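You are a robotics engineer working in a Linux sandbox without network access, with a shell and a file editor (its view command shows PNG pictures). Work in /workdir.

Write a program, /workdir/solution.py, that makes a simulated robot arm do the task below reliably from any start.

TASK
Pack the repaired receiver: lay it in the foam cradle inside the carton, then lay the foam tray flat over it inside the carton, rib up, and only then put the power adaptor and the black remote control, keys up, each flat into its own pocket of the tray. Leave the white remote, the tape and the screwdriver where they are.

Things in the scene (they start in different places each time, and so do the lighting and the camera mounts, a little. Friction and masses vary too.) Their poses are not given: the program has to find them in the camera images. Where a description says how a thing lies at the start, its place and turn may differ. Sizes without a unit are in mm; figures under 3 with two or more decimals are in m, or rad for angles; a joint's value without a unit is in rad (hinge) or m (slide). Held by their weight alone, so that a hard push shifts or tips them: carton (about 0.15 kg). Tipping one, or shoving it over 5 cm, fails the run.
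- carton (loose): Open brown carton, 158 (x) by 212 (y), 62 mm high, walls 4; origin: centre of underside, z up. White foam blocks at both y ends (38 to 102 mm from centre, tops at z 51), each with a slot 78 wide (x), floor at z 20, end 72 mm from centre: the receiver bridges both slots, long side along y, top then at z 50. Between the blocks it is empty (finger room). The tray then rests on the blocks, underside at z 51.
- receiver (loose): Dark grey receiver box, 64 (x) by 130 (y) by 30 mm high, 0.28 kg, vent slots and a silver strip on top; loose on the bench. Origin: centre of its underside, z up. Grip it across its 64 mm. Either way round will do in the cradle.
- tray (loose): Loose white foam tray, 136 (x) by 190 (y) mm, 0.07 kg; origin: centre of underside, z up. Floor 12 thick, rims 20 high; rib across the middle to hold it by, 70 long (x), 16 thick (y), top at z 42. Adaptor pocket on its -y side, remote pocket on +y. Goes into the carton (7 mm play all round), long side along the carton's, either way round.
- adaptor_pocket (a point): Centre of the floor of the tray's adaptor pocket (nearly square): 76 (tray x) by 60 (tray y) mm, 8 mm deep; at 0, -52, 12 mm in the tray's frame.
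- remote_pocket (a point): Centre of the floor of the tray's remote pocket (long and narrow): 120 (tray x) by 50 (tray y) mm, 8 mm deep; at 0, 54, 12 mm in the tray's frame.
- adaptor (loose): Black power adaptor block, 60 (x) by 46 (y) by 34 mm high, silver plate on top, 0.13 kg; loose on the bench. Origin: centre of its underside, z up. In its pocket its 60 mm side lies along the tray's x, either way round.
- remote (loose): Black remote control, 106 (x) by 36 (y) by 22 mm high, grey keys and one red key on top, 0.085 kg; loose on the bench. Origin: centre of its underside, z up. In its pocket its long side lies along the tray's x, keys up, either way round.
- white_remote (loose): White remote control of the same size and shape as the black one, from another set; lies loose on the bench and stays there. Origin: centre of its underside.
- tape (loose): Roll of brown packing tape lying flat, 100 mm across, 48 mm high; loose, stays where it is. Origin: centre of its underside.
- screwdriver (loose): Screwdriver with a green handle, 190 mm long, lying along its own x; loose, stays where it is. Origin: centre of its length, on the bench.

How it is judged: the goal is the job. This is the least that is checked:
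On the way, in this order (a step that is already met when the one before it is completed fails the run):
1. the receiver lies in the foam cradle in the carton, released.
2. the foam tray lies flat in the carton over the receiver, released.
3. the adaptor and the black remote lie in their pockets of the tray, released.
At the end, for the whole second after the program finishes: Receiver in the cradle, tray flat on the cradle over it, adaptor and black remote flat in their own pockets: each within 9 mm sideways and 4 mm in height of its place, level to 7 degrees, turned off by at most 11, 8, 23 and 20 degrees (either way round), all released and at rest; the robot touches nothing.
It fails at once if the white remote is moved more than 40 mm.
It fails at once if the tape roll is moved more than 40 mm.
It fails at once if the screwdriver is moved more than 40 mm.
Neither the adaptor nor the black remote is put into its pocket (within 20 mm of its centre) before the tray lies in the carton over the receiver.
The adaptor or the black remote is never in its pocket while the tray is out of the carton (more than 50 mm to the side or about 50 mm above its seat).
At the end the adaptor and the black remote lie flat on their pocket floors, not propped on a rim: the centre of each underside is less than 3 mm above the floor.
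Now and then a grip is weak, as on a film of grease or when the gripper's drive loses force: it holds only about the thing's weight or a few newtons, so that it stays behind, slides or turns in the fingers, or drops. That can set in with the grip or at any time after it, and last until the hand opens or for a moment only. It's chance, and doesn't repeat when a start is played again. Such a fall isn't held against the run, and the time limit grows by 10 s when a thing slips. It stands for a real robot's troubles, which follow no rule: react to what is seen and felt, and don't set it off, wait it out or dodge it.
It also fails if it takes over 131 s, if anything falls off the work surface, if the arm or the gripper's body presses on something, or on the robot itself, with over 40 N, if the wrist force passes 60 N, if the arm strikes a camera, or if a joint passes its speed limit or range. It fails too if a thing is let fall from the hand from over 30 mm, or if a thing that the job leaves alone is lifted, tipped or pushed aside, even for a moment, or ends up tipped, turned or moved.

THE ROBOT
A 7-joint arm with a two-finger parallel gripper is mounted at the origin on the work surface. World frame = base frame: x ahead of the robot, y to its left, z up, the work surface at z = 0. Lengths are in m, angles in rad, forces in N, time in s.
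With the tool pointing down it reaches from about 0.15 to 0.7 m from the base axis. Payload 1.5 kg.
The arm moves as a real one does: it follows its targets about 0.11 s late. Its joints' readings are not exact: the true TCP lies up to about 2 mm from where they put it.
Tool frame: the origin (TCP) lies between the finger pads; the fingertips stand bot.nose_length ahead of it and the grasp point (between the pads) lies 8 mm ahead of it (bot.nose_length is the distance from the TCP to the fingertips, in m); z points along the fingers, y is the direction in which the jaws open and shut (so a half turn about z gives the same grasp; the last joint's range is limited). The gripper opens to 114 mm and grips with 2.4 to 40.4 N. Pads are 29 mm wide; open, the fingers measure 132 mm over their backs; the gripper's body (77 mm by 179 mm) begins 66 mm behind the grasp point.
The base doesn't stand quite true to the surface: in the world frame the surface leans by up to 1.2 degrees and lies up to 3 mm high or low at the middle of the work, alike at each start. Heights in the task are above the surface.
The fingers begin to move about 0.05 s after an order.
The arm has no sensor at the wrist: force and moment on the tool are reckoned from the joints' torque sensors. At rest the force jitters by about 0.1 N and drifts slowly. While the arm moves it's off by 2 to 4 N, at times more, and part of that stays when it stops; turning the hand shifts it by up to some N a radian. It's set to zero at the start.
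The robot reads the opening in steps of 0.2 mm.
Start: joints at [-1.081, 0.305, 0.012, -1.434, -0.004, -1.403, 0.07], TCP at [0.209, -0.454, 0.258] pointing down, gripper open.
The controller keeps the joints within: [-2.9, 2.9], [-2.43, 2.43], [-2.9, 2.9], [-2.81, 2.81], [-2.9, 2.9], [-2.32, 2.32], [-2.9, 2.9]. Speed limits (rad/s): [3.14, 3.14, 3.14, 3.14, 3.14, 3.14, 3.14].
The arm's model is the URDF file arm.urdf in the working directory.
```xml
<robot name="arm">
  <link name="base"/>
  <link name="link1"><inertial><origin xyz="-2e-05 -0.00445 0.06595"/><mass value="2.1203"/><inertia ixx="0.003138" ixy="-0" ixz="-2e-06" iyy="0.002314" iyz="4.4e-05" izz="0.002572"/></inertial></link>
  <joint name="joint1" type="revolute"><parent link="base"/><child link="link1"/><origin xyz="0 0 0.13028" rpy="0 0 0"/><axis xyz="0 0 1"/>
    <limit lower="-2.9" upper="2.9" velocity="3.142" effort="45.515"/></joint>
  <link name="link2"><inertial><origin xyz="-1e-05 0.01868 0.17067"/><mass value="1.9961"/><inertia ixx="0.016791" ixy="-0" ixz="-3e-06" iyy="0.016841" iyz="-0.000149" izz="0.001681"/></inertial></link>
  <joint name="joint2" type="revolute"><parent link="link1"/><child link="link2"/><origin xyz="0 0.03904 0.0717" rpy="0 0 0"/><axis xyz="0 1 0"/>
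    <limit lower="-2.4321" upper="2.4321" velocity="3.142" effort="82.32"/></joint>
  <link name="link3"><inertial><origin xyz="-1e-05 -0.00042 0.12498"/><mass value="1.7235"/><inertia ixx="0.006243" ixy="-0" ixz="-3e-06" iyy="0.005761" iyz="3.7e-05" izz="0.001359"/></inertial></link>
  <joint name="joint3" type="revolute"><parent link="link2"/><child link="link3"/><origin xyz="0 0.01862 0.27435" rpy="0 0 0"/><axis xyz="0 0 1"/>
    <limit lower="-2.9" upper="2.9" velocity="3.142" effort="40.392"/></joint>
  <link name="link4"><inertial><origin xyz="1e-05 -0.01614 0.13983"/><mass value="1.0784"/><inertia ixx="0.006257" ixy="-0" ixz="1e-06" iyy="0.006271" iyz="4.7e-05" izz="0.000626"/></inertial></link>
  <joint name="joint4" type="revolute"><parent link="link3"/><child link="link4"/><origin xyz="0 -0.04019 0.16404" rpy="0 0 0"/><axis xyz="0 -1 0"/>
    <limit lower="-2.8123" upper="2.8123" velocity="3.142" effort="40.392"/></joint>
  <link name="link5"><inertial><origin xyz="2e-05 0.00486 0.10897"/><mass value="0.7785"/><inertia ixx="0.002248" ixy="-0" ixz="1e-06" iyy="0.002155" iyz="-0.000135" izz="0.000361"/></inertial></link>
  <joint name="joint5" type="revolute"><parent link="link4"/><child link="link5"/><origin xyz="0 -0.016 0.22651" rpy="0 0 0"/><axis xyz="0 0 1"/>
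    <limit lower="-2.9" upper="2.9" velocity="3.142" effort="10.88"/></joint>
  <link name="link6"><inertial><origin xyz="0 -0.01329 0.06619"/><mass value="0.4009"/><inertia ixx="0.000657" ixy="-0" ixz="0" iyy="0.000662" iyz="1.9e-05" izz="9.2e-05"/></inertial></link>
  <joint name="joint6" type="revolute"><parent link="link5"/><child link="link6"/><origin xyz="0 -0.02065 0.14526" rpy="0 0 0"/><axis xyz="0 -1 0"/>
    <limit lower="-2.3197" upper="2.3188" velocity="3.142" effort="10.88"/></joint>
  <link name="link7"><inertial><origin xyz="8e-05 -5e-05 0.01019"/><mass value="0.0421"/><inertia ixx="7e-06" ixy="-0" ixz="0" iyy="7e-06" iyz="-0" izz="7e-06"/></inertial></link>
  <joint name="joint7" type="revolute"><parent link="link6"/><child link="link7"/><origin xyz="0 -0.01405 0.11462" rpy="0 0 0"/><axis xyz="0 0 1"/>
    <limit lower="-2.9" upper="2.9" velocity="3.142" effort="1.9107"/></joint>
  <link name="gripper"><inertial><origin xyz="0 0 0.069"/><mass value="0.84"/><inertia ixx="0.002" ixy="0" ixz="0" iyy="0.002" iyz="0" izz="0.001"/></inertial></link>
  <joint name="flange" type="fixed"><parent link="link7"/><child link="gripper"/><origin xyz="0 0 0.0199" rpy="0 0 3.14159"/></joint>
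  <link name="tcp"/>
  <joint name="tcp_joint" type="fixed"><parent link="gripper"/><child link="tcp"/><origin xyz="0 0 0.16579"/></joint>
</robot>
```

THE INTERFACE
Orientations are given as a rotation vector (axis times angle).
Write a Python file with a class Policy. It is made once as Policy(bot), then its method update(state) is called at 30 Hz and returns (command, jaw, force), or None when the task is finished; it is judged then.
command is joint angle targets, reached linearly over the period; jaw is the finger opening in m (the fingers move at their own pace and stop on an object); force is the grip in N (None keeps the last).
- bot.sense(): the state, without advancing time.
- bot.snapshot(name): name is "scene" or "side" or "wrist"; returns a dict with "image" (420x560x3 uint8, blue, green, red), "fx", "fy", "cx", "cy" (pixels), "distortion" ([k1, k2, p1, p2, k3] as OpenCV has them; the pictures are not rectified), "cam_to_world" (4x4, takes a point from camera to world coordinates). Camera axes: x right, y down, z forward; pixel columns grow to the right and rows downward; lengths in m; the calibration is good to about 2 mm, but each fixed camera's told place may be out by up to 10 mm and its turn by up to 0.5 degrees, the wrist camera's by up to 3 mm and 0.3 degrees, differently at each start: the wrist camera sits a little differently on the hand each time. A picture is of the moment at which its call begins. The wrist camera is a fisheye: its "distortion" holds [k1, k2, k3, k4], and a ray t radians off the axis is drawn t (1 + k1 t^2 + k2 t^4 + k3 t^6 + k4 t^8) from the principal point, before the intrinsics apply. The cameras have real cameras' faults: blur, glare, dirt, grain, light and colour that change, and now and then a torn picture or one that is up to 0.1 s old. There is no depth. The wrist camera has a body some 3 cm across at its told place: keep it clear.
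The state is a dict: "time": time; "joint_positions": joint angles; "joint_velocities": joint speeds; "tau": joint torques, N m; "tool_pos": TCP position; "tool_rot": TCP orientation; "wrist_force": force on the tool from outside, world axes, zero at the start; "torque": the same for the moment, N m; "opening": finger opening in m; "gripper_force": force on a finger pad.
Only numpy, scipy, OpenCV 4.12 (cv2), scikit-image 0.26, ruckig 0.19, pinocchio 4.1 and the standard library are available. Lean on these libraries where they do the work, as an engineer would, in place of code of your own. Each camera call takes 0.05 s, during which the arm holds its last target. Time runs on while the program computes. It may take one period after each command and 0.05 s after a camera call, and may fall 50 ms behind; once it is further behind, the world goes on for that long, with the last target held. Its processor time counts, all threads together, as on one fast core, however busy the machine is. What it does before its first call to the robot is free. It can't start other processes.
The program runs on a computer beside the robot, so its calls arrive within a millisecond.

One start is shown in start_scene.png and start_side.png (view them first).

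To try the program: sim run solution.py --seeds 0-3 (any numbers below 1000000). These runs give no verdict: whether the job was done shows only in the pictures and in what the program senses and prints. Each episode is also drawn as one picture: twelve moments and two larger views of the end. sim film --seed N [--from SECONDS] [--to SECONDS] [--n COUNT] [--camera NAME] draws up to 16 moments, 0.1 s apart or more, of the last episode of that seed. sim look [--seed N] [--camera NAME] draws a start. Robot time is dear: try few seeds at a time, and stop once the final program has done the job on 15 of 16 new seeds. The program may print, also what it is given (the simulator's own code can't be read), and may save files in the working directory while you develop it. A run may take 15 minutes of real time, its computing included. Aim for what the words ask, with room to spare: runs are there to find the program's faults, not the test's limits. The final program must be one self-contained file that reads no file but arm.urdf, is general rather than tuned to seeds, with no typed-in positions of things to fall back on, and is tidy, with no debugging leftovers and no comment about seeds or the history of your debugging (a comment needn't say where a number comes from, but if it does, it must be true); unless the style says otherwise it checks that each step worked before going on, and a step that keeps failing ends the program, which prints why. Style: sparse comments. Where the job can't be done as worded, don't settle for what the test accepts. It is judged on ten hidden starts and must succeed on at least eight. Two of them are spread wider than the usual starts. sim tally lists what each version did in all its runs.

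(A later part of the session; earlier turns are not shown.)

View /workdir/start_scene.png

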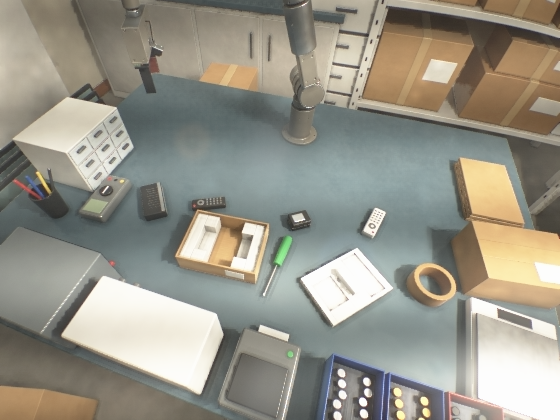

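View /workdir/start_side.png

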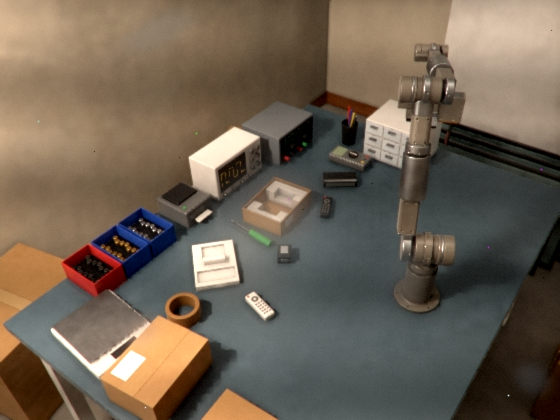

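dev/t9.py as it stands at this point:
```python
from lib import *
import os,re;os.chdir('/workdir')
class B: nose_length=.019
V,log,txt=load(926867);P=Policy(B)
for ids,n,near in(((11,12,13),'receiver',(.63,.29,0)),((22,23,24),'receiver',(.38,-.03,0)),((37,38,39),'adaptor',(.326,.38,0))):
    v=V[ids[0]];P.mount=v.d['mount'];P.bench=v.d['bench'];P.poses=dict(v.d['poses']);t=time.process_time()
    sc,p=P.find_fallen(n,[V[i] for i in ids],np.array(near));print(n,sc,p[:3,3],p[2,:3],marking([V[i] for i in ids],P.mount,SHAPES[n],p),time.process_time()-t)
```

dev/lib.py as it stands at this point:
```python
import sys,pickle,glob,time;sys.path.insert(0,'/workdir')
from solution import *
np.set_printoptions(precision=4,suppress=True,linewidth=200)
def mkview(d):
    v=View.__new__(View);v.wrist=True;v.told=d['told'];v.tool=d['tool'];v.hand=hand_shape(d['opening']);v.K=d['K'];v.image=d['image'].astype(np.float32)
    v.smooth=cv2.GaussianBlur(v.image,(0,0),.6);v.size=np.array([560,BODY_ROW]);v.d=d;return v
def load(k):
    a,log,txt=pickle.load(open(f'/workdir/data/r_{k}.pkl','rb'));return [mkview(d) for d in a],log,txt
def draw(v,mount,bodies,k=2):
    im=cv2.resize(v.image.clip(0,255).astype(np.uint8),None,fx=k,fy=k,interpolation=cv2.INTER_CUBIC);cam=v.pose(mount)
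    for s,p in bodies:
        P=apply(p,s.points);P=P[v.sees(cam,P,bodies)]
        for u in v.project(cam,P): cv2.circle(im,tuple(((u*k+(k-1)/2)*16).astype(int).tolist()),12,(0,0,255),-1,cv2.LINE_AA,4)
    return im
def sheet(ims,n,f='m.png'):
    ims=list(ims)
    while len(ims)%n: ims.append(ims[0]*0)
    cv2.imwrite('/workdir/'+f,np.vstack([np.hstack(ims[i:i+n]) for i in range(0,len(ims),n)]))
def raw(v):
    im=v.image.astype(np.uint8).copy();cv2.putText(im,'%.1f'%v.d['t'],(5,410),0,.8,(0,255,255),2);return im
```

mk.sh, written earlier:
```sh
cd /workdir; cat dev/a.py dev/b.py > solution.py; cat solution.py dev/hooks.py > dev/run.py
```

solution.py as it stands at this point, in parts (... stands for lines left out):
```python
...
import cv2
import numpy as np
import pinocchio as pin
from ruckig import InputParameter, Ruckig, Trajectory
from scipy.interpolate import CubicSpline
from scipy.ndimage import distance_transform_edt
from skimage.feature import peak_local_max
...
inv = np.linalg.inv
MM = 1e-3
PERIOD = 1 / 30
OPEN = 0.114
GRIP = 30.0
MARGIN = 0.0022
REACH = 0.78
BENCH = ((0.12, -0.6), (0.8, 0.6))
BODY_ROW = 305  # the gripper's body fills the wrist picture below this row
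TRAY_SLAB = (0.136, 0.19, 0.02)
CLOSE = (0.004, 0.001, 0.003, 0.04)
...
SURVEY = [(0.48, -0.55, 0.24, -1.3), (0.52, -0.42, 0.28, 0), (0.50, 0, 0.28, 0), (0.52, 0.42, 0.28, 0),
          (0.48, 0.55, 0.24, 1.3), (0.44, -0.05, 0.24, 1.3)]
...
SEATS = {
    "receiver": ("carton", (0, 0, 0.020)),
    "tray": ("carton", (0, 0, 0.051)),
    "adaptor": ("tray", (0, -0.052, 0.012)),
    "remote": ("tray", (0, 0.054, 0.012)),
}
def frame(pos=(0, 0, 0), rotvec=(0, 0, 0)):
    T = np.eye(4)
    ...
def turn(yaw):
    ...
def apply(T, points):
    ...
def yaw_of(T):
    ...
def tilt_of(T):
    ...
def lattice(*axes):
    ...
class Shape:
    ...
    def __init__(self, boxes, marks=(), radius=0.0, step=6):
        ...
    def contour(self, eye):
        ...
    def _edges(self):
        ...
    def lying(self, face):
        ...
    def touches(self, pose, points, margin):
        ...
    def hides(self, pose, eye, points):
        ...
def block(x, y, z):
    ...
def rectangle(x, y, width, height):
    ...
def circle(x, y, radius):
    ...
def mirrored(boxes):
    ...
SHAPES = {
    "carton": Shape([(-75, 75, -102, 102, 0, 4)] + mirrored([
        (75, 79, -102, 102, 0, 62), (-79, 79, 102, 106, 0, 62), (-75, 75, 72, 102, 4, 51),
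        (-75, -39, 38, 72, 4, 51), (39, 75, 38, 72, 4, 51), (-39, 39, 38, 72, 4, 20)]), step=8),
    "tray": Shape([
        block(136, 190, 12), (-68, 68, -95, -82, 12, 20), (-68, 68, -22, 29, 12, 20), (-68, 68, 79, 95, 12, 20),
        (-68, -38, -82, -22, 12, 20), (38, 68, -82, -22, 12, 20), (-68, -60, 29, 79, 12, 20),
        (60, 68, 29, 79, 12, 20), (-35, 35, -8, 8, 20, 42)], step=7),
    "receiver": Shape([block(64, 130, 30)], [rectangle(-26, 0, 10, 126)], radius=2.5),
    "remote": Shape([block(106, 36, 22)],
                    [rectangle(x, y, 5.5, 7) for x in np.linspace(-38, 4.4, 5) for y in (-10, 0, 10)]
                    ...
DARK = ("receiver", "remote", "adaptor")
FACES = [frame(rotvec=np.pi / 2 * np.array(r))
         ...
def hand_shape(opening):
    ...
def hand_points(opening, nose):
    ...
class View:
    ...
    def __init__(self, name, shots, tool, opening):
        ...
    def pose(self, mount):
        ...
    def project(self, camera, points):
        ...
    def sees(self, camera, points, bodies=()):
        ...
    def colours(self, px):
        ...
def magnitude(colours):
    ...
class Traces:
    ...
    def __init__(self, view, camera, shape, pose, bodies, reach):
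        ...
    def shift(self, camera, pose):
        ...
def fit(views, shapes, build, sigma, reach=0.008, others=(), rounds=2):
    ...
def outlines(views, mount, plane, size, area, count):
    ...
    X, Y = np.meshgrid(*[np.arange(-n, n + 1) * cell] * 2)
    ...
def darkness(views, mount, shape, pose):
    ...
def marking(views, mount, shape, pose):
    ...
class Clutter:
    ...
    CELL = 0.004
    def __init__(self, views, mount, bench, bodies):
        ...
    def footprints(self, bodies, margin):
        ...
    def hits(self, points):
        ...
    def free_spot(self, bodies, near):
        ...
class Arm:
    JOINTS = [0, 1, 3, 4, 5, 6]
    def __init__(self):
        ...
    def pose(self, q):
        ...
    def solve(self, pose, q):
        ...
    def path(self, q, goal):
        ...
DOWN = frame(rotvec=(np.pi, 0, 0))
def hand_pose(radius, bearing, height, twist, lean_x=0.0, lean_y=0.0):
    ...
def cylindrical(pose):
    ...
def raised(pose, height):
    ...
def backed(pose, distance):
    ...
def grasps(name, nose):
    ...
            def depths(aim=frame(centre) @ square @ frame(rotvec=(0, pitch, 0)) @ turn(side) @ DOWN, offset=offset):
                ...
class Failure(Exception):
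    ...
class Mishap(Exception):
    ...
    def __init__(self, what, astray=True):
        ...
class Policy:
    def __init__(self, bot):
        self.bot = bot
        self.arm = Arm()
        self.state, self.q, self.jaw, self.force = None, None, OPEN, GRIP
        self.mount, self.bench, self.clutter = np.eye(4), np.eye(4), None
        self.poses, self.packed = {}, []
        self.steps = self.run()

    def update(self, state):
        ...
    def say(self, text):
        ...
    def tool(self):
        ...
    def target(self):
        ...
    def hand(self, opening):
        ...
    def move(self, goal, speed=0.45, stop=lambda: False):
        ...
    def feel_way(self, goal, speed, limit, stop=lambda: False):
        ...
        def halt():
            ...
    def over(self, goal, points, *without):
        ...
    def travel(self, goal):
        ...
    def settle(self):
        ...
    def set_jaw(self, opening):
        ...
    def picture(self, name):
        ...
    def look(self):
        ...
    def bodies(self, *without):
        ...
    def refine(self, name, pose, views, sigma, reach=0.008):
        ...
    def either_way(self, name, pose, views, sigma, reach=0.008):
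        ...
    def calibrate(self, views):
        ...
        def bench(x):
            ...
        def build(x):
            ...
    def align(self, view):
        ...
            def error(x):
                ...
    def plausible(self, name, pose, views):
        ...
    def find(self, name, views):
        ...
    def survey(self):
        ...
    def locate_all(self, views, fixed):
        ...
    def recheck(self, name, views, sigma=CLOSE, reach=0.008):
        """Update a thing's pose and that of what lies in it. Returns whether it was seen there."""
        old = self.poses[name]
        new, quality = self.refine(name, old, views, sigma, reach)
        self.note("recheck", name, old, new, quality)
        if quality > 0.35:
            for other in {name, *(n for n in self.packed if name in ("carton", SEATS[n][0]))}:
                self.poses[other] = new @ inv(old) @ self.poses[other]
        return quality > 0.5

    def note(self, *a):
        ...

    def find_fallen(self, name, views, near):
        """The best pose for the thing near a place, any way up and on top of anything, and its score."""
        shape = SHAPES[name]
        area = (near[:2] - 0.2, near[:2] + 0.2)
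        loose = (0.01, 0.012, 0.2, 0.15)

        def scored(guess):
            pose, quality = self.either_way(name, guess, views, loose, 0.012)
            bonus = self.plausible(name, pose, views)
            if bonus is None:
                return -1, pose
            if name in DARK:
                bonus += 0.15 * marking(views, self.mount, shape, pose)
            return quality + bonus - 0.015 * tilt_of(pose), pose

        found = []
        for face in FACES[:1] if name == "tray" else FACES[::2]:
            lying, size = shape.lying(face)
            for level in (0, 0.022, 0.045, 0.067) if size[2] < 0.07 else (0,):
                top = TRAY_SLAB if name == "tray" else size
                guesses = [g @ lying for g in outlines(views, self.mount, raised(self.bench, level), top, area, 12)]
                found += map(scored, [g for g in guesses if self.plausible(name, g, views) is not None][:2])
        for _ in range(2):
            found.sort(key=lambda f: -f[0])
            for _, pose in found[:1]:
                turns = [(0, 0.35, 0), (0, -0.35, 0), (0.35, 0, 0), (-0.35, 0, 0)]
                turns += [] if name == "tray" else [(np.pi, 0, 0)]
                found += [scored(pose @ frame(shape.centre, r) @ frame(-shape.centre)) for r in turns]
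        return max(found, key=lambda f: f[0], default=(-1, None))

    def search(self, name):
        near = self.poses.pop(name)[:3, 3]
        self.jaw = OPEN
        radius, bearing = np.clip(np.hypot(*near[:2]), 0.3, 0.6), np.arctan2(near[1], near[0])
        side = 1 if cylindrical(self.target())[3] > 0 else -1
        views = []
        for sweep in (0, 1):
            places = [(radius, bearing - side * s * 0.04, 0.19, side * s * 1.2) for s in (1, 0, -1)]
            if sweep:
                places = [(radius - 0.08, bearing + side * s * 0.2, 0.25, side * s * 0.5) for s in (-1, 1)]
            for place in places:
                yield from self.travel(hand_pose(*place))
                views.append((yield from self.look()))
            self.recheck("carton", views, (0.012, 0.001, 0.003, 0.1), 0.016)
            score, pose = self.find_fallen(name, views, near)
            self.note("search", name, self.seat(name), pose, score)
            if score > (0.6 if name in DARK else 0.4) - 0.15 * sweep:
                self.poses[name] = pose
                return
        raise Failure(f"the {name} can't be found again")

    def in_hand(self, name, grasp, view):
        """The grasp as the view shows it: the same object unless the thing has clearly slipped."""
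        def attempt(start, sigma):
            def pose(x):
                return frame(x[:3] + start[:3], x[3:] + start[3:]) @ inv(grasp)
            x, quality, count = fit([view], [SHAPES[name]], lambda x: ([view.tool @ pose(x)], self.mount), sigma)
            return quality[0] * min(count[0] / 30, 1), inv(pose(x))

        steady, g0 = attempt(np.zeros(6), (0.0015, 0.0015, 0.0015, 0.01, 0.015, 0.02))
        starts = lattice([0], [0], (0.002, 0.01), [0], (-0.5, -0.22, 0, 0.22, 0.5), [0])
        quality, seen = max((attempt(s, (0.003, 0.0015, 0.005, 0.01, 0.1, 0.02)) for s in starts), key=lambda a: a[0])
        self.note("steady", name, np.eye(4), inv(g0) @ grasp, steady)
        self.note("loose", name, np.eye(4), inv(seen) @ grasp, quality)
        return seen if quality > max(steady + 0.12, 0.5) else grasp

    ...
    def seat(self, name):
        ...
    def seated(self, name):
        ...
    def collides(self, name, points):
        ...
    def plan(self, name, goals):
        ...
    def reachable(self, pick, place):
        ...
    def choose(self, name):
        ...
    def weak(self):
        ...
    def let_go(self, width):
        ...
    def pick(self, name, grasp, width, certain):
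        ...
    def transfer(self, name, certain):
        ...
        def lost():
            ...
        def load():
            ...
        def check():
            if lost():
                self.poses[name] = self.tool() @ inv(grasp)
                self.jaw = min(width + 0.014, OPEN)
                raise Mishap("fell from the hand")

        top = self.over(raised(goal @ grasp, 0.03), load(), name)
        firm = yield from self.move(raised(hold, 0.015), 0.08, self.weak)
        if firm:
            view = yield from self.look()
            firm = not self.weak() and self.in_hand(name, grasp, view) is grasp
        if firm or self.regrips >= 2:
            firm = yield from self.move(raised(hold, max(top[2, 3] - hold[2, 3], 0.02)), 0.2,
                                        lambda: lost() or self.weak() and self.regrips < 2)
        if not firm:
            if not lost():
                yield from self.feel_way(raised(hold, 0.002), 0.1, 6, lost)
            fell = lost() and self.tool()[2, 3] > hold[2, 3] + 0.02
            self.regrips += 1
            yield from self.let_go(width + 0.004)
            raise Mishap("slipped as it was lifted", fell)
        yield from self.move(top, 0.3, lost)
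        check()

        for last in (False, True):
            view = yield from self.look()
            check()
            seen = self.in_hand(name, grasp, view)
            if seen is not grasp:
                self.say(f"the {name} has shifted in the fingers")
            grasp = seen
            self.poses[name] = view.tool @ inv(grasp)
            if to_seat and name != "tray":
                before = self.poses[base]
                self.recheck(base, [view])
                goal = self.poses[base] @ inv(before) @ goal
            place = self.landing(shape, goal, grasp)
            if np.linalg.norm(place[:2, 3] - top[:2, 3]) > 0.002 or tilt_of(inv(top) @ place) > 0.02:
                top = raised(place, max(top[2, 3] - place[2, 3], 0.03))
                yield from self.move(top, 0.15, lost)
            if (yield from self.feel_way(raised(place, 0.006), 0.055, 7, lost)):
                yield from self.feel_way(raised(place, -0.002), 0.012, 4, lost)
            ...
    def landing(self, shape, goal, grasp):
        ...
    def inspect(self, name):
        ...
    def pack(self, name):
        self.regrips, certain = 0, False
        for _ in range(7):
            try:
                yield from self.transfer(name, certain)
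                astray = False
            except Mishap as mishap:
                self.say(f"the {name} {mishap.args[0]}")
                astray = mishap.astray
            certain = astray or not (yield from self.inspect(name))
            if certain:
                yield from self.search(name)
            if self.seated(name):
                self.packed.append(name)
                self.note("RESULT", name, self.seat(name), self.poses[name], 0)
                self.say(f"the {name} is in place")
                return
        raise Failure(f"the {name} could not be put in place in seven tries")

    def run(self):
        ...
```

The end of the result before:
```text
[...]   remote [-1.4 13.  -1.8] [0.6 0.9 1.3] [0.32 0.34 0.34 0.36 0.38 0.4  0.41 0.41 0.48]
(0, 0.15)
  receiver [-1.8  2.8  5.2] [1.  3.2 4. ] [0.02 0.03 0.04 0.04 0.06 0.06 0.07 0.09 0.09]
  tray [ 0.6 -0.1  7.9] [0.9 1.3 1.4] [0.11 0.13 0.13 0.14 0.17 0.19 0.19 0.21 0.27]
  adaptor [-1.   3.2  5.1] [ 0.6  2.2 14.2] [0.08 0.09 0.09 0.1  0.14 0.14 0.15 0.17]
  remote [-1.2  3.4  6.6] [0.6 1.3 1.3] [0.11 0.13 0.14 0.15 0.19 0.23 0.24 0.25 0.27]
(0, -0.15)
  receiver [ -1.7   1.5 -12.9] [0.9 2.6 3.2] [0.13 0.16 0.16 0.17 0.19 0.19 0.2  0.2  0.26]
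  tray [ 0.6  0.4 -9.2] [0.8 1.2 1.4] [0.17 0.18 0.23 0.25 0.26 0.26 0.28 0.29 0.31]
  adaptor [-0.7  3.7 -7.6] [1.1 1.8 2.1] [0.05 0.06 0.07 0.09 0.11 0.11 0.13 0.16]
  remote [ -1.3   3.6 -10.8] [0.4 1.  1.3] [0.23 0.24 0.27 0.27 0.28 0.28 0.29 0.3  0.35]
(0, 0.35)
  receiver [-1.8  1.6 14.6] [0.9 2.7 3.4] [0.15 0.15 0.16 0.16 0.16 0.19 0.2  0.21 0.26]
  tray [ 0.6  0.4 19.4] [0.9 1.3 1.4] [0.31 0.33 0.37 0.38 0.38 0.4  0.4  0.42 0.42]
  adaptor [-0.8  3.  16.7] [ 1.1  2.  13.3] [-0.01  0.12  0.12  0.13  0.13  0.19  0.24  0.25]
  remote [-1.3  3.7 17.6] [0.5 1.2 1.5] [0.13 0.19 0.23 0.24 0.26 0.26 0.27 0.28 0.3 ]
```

```bash
cd /workdir; python3 - <<'E'
s=open('dev/b.py').read()
def rep(a,b):
    global s
    assert a in s,a
    s=s.replace(a,b)
rep('''        if quality > 0.35:
            for other in {name, *(n for n in self.packed if name in ("carton", SEATS[n][0]))}:
                self.poses[other] = new @ inv(old) @ self.poses[other]
''','''        trust = np.clip((quality - 0.3) / 0.25, 0, 1)
        change = old @ pin.exp6(pin.log6(inv(old) @ new) * trust).homogeneous @ inv(old)
        for other in {name, *(n for n in self.packed if name in ("carton", SEATS[n][0]))}:
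            self.poses[other] = change @ self.poses[other]
''')
rep('''        def scored(guess):
            pose, quality = self.either_way(name, guess, views, loose, 0.012)
''','''        def scored(guess, sigma=loose, reach=0.012):
            pose, quality = self.either_way(name, guess, views, sigma, reach)
''')
rep('''        return max(found, key=lambda f: f[0], default=(-1, None))
''','''        flat = [self.seat(name)]
        for _, pose in sorted(found, key=lambda f: -f[0])[:2]:
            own = inv(self.bench) @ pose
            face = max(FACES, key=lambda f: f[2, :3] @ own[2, :3])
            lying, size = shape.lying(face)
            x, y, z = apply(own, shape.centre) - (0, 0, size[2] / 2)
            flat.append(self.bench @ frame((x, y, z * (z > 0.008)), (0, 0, yaw_of(own @ inv(face)))) @ lying)
        found += [(score + 0.07, pose) for score, pose in (scored(g, CLOSE, 0.008) for g in flat)]
        return max(found, key=lambda f: f[0])
''')
rep("            self.recheck(\"carton\", views, (0.012, 0.001, 0.003, 0.1), 0.016)\n",
'''            self.recheck("carton", views, (0.012, 0.001, 0.003, 0.1), 0.016)
            if "tray" in self.packed:
                self.recheck("tray", views)
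''')
rep('''        return seen if quality > max(steady + 0.12, 0.5) else grasp
''','''        slip = inv(seen) @ grasp
        clear = abs(slip[0, 3]) > 0.005 or slip[2, 3] > 0.007 or tilt_of(slip) > 0.19
        return seen if clear and quality > max(steady + 0.07, 0.5) else grasp
''')
rep("steady, g0 = attempt","steady, g0 = attempt")
rep('''            grasp = seen
''','''                slack = 0.012
            grasp = seen
''')
rep('''        for last in (False, True):''','''        slack = 0.003
        for last in (False, True):''')
rep("raised(place, -0.002), 0.012","raised(place, -slack), 0.012")
rep('''                self.recheck(base, [view])
''','''                self.recheck(base, [view], reach=0.005)
''')
rep('''        self.regrips, certain = 0, False
''','''        self.regrips, certain = 0, self.undisturbed
''')
rep('''        near = self.poses.pop(name)[:3, 3]
''','''        near = self.poses.pop(name)[:3, 3]
        self.undisturbed = False
''')
rep("self.poses, self.packed = {}, []","self.poses, self.packed = {}, []\n        self.undisturbed, self.regrips = True, 0")
open('dev/b.py','w').write(s)
E
cat > dev/drop.py <<'E'

_P2=Policy
class Policy(_P2):
    """Development only: opens the jaws for a moment during some carries."""
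    def __init__(s,bot):
        super().__init__(bot);s._r=np.random.default_rng(s._k+SALT);s._n=None;s._t=None
        s._todo={n:s._r.uniform(.1,1.05) for n in s._r.choice(list(SEATS),2,replace=False)}
    def transfer(s,name,c):
        s._n=name;s._from=s.poses[name][:2,3].copy();s._to=s.seat(name)[:2,3]
        yield from super().transfer(name,c)
    def update(s,st):
        r=super().update(st)
        if r is None: return r
        if s._n in s._todo and s.jaw==0 and st['gripper_force']>10:
            u=1-np.linalg.norm(st['tool_pos'][:2]-s._to)/np.linalg.norm(s._from-s._to)
            if u>min(s._todo[s._n],.97):
                s.say(f'*** DROP {s._n} at {u:.2f}');del s._todo[s._n];s._t=st['time'];s._w=st['opening']
        if s._t and st['time']<s._t+.2: return r[0],s._w+.004,r[2]
        return r
E
sh dev/mk.sh; (cat dev/run.py; echo SALT=0; cat dev/drop.py) > dev/rundrop.py; cd dev;OPENBLAS_NUM_THREADS=1 python3 t9.py; cd ..; time sim run dev/rundrop.py --seeds 4-7 > out.txt; grep -v -e steady -e recheck -e early.*q= -e loose out.txt
```

```text
receiver 0.9769726722986842 [0.6295 0.2911 0.022 ] [-0.0132 -0.0079  0.9999] 0.7260429 4.393144663
receiver 0.7025033538784429 [0.3537 0.0269 0.0614] [-0.0145  0.9999  0.0052] 0.0 4.625975082
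adaptor 0.9961573010063833 [ 0.3291  0.3817 -0.0022] [0.0621 0.0051 0.9981] 0.61045337 4.19908521
seed 4: ran (106.06 s, 6.08 s of it while the program computed)
  peaks (forces smoothed over 0.04 s; joint_speed as a share of its limit): {'wrist_N': 4.41, 'joint_speed': 0.66}
  printed:
     25.5 s        RESULT receiver [-1.2 -0.1 -0. ] [-0.   0.   0.5] q=0.00 f=0
     25.5 s  the receiver is in place
     36.2 s        RESULT tray [-1.6  0.9 -0.4] [-0.  -0.   0.6] q=0.00 f=0
     36.2 s  the tray is in place
     41.2 s  the adaptor slipped as it was lifted
     47.5 s  *** DROP adaptor at 0.28
     47.9 s  the adaptor fell from the hand
     52.6 s        search adaptor [-112.4  134.4  -64.6] [ 0.1  0.  -2.7] q=1.10 f=0
     64.8 s        RESULT adaptor [ 2.  -0.5 -0.5] [ 0.  -0.1  0.3] q=0.00 f=0
     64.8 s  the adaptor is in place
     71.7 s  *** DROP remote at 0.59
     72.1 s  the remote fell from the hand
     76.4 s        search remote [   2.  -190.5  -54.5] [76.3 -6.1 -2.9] q=0.75 f=0
     83.3 s  the remote slipped as it was lifted
     89.6 s        search remote [  -1.2 -203.2  -51.2] [87.9 -2.9 -5.3] q=0.96 f=0
    103.5 s        RESULT remote [ 1.2  4.6 -0.8] [-0.1 -0.   1.2] q=0.00 f=0
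    103.5 s  the remote is in place
    104.8 s  done
    KEY 942648
seed 5: ran (97.3 s, 5.37 s of it while the program computed)
  peaks (forces smoothed over 0.04 s; joint_speed as a share of its limit): {'wrist_N': 11.08, 'joint_speed': 0.66}
  printed:
     17.5 s  the receiver slipped as it was lifted
     29.8 s        RESULT receiver [1.1 0.7 0. ] [ 0.1 -0.   0.1] q=0.00 f=0
     29.8 s  the receiver is in place
     36.1 s  *** DROP tray at 0.98
     36.7 s  the tray fell from the hand
     41.2 s        search tray [2.  8.3 5.7] [ 3.3 -0.5  0.4] q=0.79 f=0
     50.6 s        RESULT tray [ 0.7 -1.1 -0.1] [ 0.  -0.1  0.5] q=0.00 f=0
     50.6 s  the tray is in place
     63.4 s        RESULT adaptor [ 0.9  1.3 -0.3] [ 0. -0.  1.] q=0.00 f=0
     63.4 s  the adaptor is in place
     69.6 s  *** DROP remote at 0.25
     69.9 s  the remote fell from the hand
     74.4 s        search remote [-78.7 116.3 -63.4] [ 0.2 -0.  -5.4] q=1.20 f=0
     78.8 s  the remote could not be reached: the fingers met something
     83.6 s        search remote [-78.6 116.  -63.3] [ 0.2  0.  -5.5] q=1.22 f=0
     94.8 s        RESULT remote [-1.4 -0.6 -0.1] [-0.  -0.  -0.5] q=0.00 f=0
     94.8 s  the remote is in place
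     96.0 s  done
    KEY 935207
seed 6: ran (94.88 s, 5.32 s of it while the program computed)
  peaks (forces smoothed over 0.04 s; joint_speed as a share of its limit): {'wrist_N': 4.55, 'joint_speed': 0.66}
  printed:
     18.7 s  the receiver slipped as it was lifted
     25.1 s  *** DROP receiver at 0.63
     25.5 s  the receiver fell from the hand
     30.1 s        search receiver [-0.1  7.   0.6] [-0.   0.1 -5.2] q=1.20 f=0
     41.4 s        RESULT receiver [ 2.6 -1.3  0.4] [-0.1  0.1  0.3] q=0.00 f=0
     41.4 s  the receiver is in place
     51.5 s        RESULT tray [-0.8  0.8 -0.3] [-0.  -0.1  0.5] q=0.00 f=0
     51.5 s  the tray is in place
     62.8 s        RESULT adaptor [ 2.   0.8 -0.5] [ 0.  -0.   0.4] q=0.00 f=0
     62.8 s  the adaptor is in place
     69.1 s  *** DROP remote at 0.27
     69.5 s  the remote fell from the hand
     73.8 s        search remote [ -24.7 -252.7  -64.4] [-0.2 -0.  20.6] q=1.23 f=0
     80.5 s  the remote slipped as it was lifted
     92.5 s        RESULT remote [-0.4 -2.3 -1. ] [ 0.  -0.  -0.5] q=0.00 f=0
     92.5 s  the remote is in place
     93.6 s  done
    KEY 929522
seed 7: ran (89.14 s, 4.46 s of it while the program computed)
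  peaks (forces smoothed over 0.04 s; joint_speed as a share of its limit): {'wrist_N': 4.83, 'joint_speed': 0.66}
  printed:
     25.9 s        RESULT receiver [ 0.1 -0.7  0.5] [-0.  -0.  -0.1] q=0.00 f=0
     25.9 s  the receiver is in place
     37.0 s        RESULT tray [ 0.8  0.3 -0.4] [0.  0.1 0.6] q=0.00 f=0
     37.0 s  the tray is in place
     43.7 s  *** DROP adaptor at 0.99
     44.2 s  the adaptor fell from the hand
     49.0 s        search adaptor [ 3.8 -7.8  2.3] [ -7.9  -1.2 -12.8] q=1.13 f=0
     54.8 s  the adaptor slipped as it was lifted
     65.1 s        RESULT adaptor [ 1.4  0.4 -0.4] [ 0.  -0.   0.4] q=0.00 f=0
     65.1 s  the adaptor is in place
     71.3 s  *** DROP remote at 0.84
     72.1 s  the remote fell from the hand
     76.7 s        search remote [ 7.2 -3.3  2.3] [-0.  -0.1 -4. ] q=1.20 f=0
     86.7 s        RESULT remote [ 2.1  1.  -0.8] [-0.  -0.   0.1] q=0.00 f=0
     86.7 s  the remote is in place
     87.8 s  done
    KEY 920309
seed 4 drawn, picture: /workdir/pics/film_30_4.png
seed 5 drawn, picture: /workdir/pics/film_30_5.png
seed 6 drawn, picture: /workdir/pics/film_30_6.png
seed 7 drawn, picture: /workdir/pics/film_30_7.png
4 run

real	5m1.162s
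user	0m0.066s
sys	0m0.015s
```

```bash
cd /workdir; grep -B4 -e "slipped as" -e "met some" out.txt | cut -c1-110; cd dev; python3 -c "
from lib import *
for k,ts in((942648,(41.2,83.3)),(935207,(17.5,)),(929522,(18.7,80.5)),(920309,(54.8,))):
    V,log,_=load(k)
    for t in ts:
        print(k,t);L=[st for st,q,j in log if t-3<st['time']<t][::3]
        print(' f',[round(s['gripper_force']) for s in L]);print(' z',[round(s['tool_pos'][2]*1e3) for s in L]);print(' o',[round(s['opening']*1e3) for s in L])
V,log,_=load(935207)
for st,q,j in log:
    if 77<st['time']<78.4: print('%.2f'%st['time'],st['tool_pos'].round(4),st['wrist_force'].round(1))
O=[raw(v)[:320] for v in V if 70<v.d['t']<90]
V,log,_=load(942648);O+=[raw(v)[:320] for v in V if 72<v.d['t']]
sheet(O,5)
"
```

View /workdir/m.png

View /workdir/pics/film_30_4.png

```text
     36.2 s        recheck tray [-0.6  0.7  0.7] [-0.   0.   0.6] q=0.77 f=0
     36.2 s        RESULT tray [-1.6  0.9 -0.4] [-0.  -0.   0.6] q=0.00 f=0
     36.2 s  the tray is in place
     38.5 s        recheck adaptor [-0.4 -0.9 -0.5] [ 0.  -0.   0.2] q=0.80 f=0
     41.2 s  the adaptor slipped as it was lifted
--
     76.4 s        search remote [   2.  -190.5  -54.5] [76.3 -6.1 -2.9] q=0.75 f=0
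     79.8 s        recheck remote [-1.1  0.3 -1. ] [0.1 1.8 0.4] q=0.22 f=0
     82.0 s        steady remote [ 0.8 -0.1 -0.1] [-0.  -0.6  0.1] q=0.22 f=30
     82.0 s        loose remote [ 3.3 -0.5  2.6] [-0.1 31.2  0.5] q=0.52 f=30
     83.3 s  the remote slipped as it was lifted
--
seed 5: ran (97.3 s, 5.37 s of it while the program computed)
  peaks (forces smoothed over 0.04 s; joint_speed as a share of its limit): {'wrist_N': 11.08, 'joint_speed': 
  printed:
     14.7 s        recheck receiver [ 0.3  0.1 -1.5] [-0.  0. -0.] q=0.86 f=0
     17.5 s  the receiver slipped as it was lifted
--
     74.4 s        recheck carton [ 0.5  0.2 -0.3] [0.1 0.  0.1] q=0.82 f=0
     74.4 s        recheck tray [-0.2  0.1  0.3] [-0.  -0.  -0.1] q=0.71 f=0
     74.4 s        search remote [-78.7 116.3 -63.4] [ 0.2 -0.  -5.4] q=1.20 f=0
     77.5 s        recheck remote [ 0.1 -0.4 -0.4] [-0.  -0.  -0.3] q=0.81 f=0
     78.8 s  the remote could not be reached: the fingers met something
--
seed 6: ran (94.88 s, 5.32 s of it while the program computed)
  peaks (forces smoothed over 0.04 s; joint_speed as a share of its limit): {'wrist_N': 4.55, 'joint_speed': 0
  printed:
     15.5 s        recheck receiver [-0.1 -0.9 -0.7] [ 0.   0.  -0.3] q=0.76 f=0
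     18.7 s  the receiver slipped as it was lifted
--
     73.8 s        search remote [ -24.7 -252.7  -64.4] [-0.2 -0.  20.6] q=1.23 f=0
     76.5 s        recheck remote [ 0.3  0.5 -0.4] [ 0.  -0.   0.5] q=0.79 f=0
     78.7 s        steady remote [-1.1 -0.6 -0.1] [0.1 0.1 0.4] q=0.74 f=30
     78.7 s        loose remote [-1.5 -0.6  0.1] [0.1 1.  0.5] q=0.74 f=30
     80.5 s  the remote slipped as it was lifted
--
     49.0 s        recheck carton [-0.3 -0.4  0.1] [-0.  -0.1  0.1] q=0.86 f=0
     49.0 s        recheck tray [-0.1  0.   0.5] [ 0.  -0.  -0.1] q=0.74 f=0
     49.0 s        search adaptor [ 3.8 -7.8  2.3] [ -7.9  -1.2 -12.8] q=1.13 f=0
     52.0 s        recheck adaptor [-0.5 -0.1 -0.5] [-0. -0.  0.] q=0.84 f=0
     54.8 s  the adaptor slipped as it was lifted
942648 41.2
 f [0, 0, 0, 0, 0, 0, 0, 0, 0, 0, 0, 0, 0, 0, 0, 30, 30, 8, 6, 6, 0, 0, 0, 0, 0, 0, 0, 0, 0]
 z [80, 79, 79, 76, 71, 65, 59, 53, 47, 41, 35, 30, 28, 28, 28, 28, 28, 28, 28, 28, 28, 28, 28, 28, 29, 31, 41, 55, 64]
 o [60, 60, 60, 60, 60, 60, 60, 60, 60, 60, 60, 60, 60, 60, 55, 46, 46, 46, 46, 46, 46, 55, 59, 60, 60, 60, 60, 60, 60]
942648 83.3
 f [0, 0, 0, 0, 0, 0, 0, 0, 30, 30, 30, 30, 30, 30, 30, 30, 30, 30, 30, 30, 30, 30, 0, 0, 0, 0, 0, 0, 0]
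 z [48, 44, 40, 36, 32, 29, 29, 29, 29, 29, 29, 31, 38, 41, 42, 42, 43, 43, 43, 37, 34, 33, 32, 32, 31, 31, 32, 38, 47]
 o [114, 114, 114, 114, 114, 114, 114, 112, 107, 107, 107, 107, 107, 107, 107, 107, 107, 107, 107, 107, 107, 107, 111, 114, 114, 114, 114, 114, 114]
935207 17.5
 f [0, 0, 0, 0, 0, 0, 0, 0, 0, 0, 0, 0, 0, 0, 2, 30, 30, 11, 11, 11, 11, 0, 0, 0, 0, 0, 0, 0, 0]
 z [71, 70, 70, 65, 59, 53, 47, 41, 35, 29, 23, 20, 19, 19, 19, 19, 19, 19, 19, 19, 19, 19, 19, 20, 20, 21, 28, 42, 53]
 o [78, 78, 78, 78, 78, 78, 78, 78, 78, 78, 78, 78, 78, 76, 66, 64, 64, 64, 64, 64, 64, 69, 77, 78, 78, 78, 78, 78, 78]
929522 18.7
 f [0, 0, 0, 0, 0, 0, 0, 0, 0, 0, 0, 0, 30, 30, 30, 30, 40, 40, 40, 40, 40, 30, 0, 0, 0, 0, 0, 0, 0, 0]
 z [69, 63, 57, 51, 45, 39, 33, 28, 24, 24, 24, 24, 24, 24, 24, 28, 34, 37, 37, 32, 29, 29, 27, 27, 26, 26, 26, 30, 43, 55]
 o [78, 78, 78, 78, 78, 78, 78, 78, 78, 78, 76, 66, 64, 64, 64, 64, 64, 64, 64, 64, 64, 64, 69, 77, 78, 78, 78, 78, 78, 78]
929522 80.5
 f [0, 0, 0, 30, 30, 30, 30, 30, 30, 30, 30, 30, 30, 17, 40, 40, 40, 40, 40, 40, 40, 0, 0, 0, 0, 0, 0, 0, 0]
 z [30, 29, 29, 29, 29, 29, 30, 36, 41, 42, 43, 44, 45, 52, 66, 68, 64, 53, 41, 34, 33, 33, 33, 33, 33, 33, 39, 54, 65]
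 o [114, 114, 112, 106, 106, 106, 106, 106, 106, 106, 106, 106, 106, 106, 105, 105, 105, 105, 105, 105, 105, 108, 113, 114, 114, 114, 114, 114, 114]
920309 54.8
 f [0, 0, 0, 0, 0, 0, 0, 0, 0, 0, 0, 0, 0, 0, 30, 30, 15, 13, 13, 13, 0, 0, 0, 0, 0, 0, 0, 0, 0]
 z [147, 147, 147, 142, 136, 129, 123, 117, 111, 105, 99, 97, 97, 97, 97, 97, 97, 97, 97, 97, 97, 98, 98, 98, 98, 100, 109, 124, 133]
 o [60, 60, 60, 60, 60, 60, 60, 60, 60, 60, 60, 60, 60, 55, 46, 46, 46, 46, 46, 46, 46, 55, 59, 60, 60, 60, 60, 60, 60]
77.01 [0.5588 0.0958 0.0923] [ 0.1 -1.4 -0.4]
77.04 [0.5586 0.0957 0.0877] [ 0.2 -1.3 -1.3]
77.08 [0.5584 0.0957 0.0841] [-0.3 -1.8 -2. ]
77.11 [0.5584 0.0957 0.0816] [-1.2 -2.2 -2.7]
77.14 [0.5584 0.0957 0.0801] [-1.7 -1.8 -1.7]
77.17 [0.5586 0.0956 0.0793] [-1.4 -1.7 -1.5]
77.21 [0.5588 0.0956 0.079 ] [-1.4 -2.1 -0.7]
77.24 [0.559  0.0957 0.0789] [-1.1 -2.1 -0.3]
77.28 [0.5591 0.0957 0.0789] [-1.4 -2.3 -0.4]
77.31 [0.5592 0.0957 0.0789] [-1.3 -2.5 -0.6]
77.34 [0.5593 0.0957 0.0788] [-1.3 -2.  -1.1]
77.53 [0.5591 0.0956 0.0787] [-1.  -1.8 -1.3]
77.56 [0.5591 0.0955 0.0787] [-1.  -1.6 -1.4]
77.59 [0.5591 0.0955 0.0787] [-0.8 -1.3 -1.1]
77.62 [0.5591 0.0955 0.0785] [-0.5 -1.1 -0.9]
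77.66 [0.5591 0.0955 0.0782] [-0.4 -1.3 -0.6]
77.69 [0.5592 0.0955 0.0775] [-1.1 -0.9 -0.4]
77.72 [0.5593 0.0955 0.0764] [-0.6 -1.2  0.1]
77.76 [0.5594 0.0955 0.0748] [-0.5 -2.  -0.2]
77.79 [0.5593 0.0955 0.073 ] [ 0.3 -1.2 -1. ]
77.83 [0.5592 0.0956 0.071 ] [ 0.2 -1.6 -0.5]
77.86 [0.5591 0.0955 0.0689] [-0.1 -2.4  0.5]
77.89 [0.5591 0.0955 0.0669] [-0.2 -0.5  1.3]
77.92 [0.559  0.0955 0.0649] [ 0.2 -0.8  1. ]
77.96 [0.559  0.0955 0.0628] [-0.4 -1.   0.9]
77.99 [0.559  0.0955 0.0608] [-0.9 -0.7  0.6]
78.03 [0.559  0.0954 0.0588] [-0.  -1.9  0.1]
78.06 [0.559  0.0954 0.0569] [-1.1 -1.4  0.5]
78.09 [0.5591 0.0953 0.0549] [ 0.4 -1.7  0.6]
78.12 [0.5591 0.0953 0.0529] [-0.1 -2.1  1.1]
78.16 [0.5591 0.0953 0.0509] [ 0.9 -2.1  0.7]
78.19 [0.5591 0.0953 0.0489] [ 0.4 -2.2  0.1]
78.22 [0.5592 0.0953 0.047 ] [ 0.1 -2.1  0.5]
78.26 [0.5592 0.0952 0.045 ] [-0.5 -2.2  0.1]
78.29 [0.5593 0.095  0.0434] [-0.9 -1.4  7.5]
78.33 [0.5598 0.0951 0.0431] [-2.2 -0.2 11.4]
78.36 [0.5598 0.095  0.0431] [-2.9 -0.9 12.6]
78.39 [0.5598 0.095  0.0431] [-2.8 -0.8 12.2]
```

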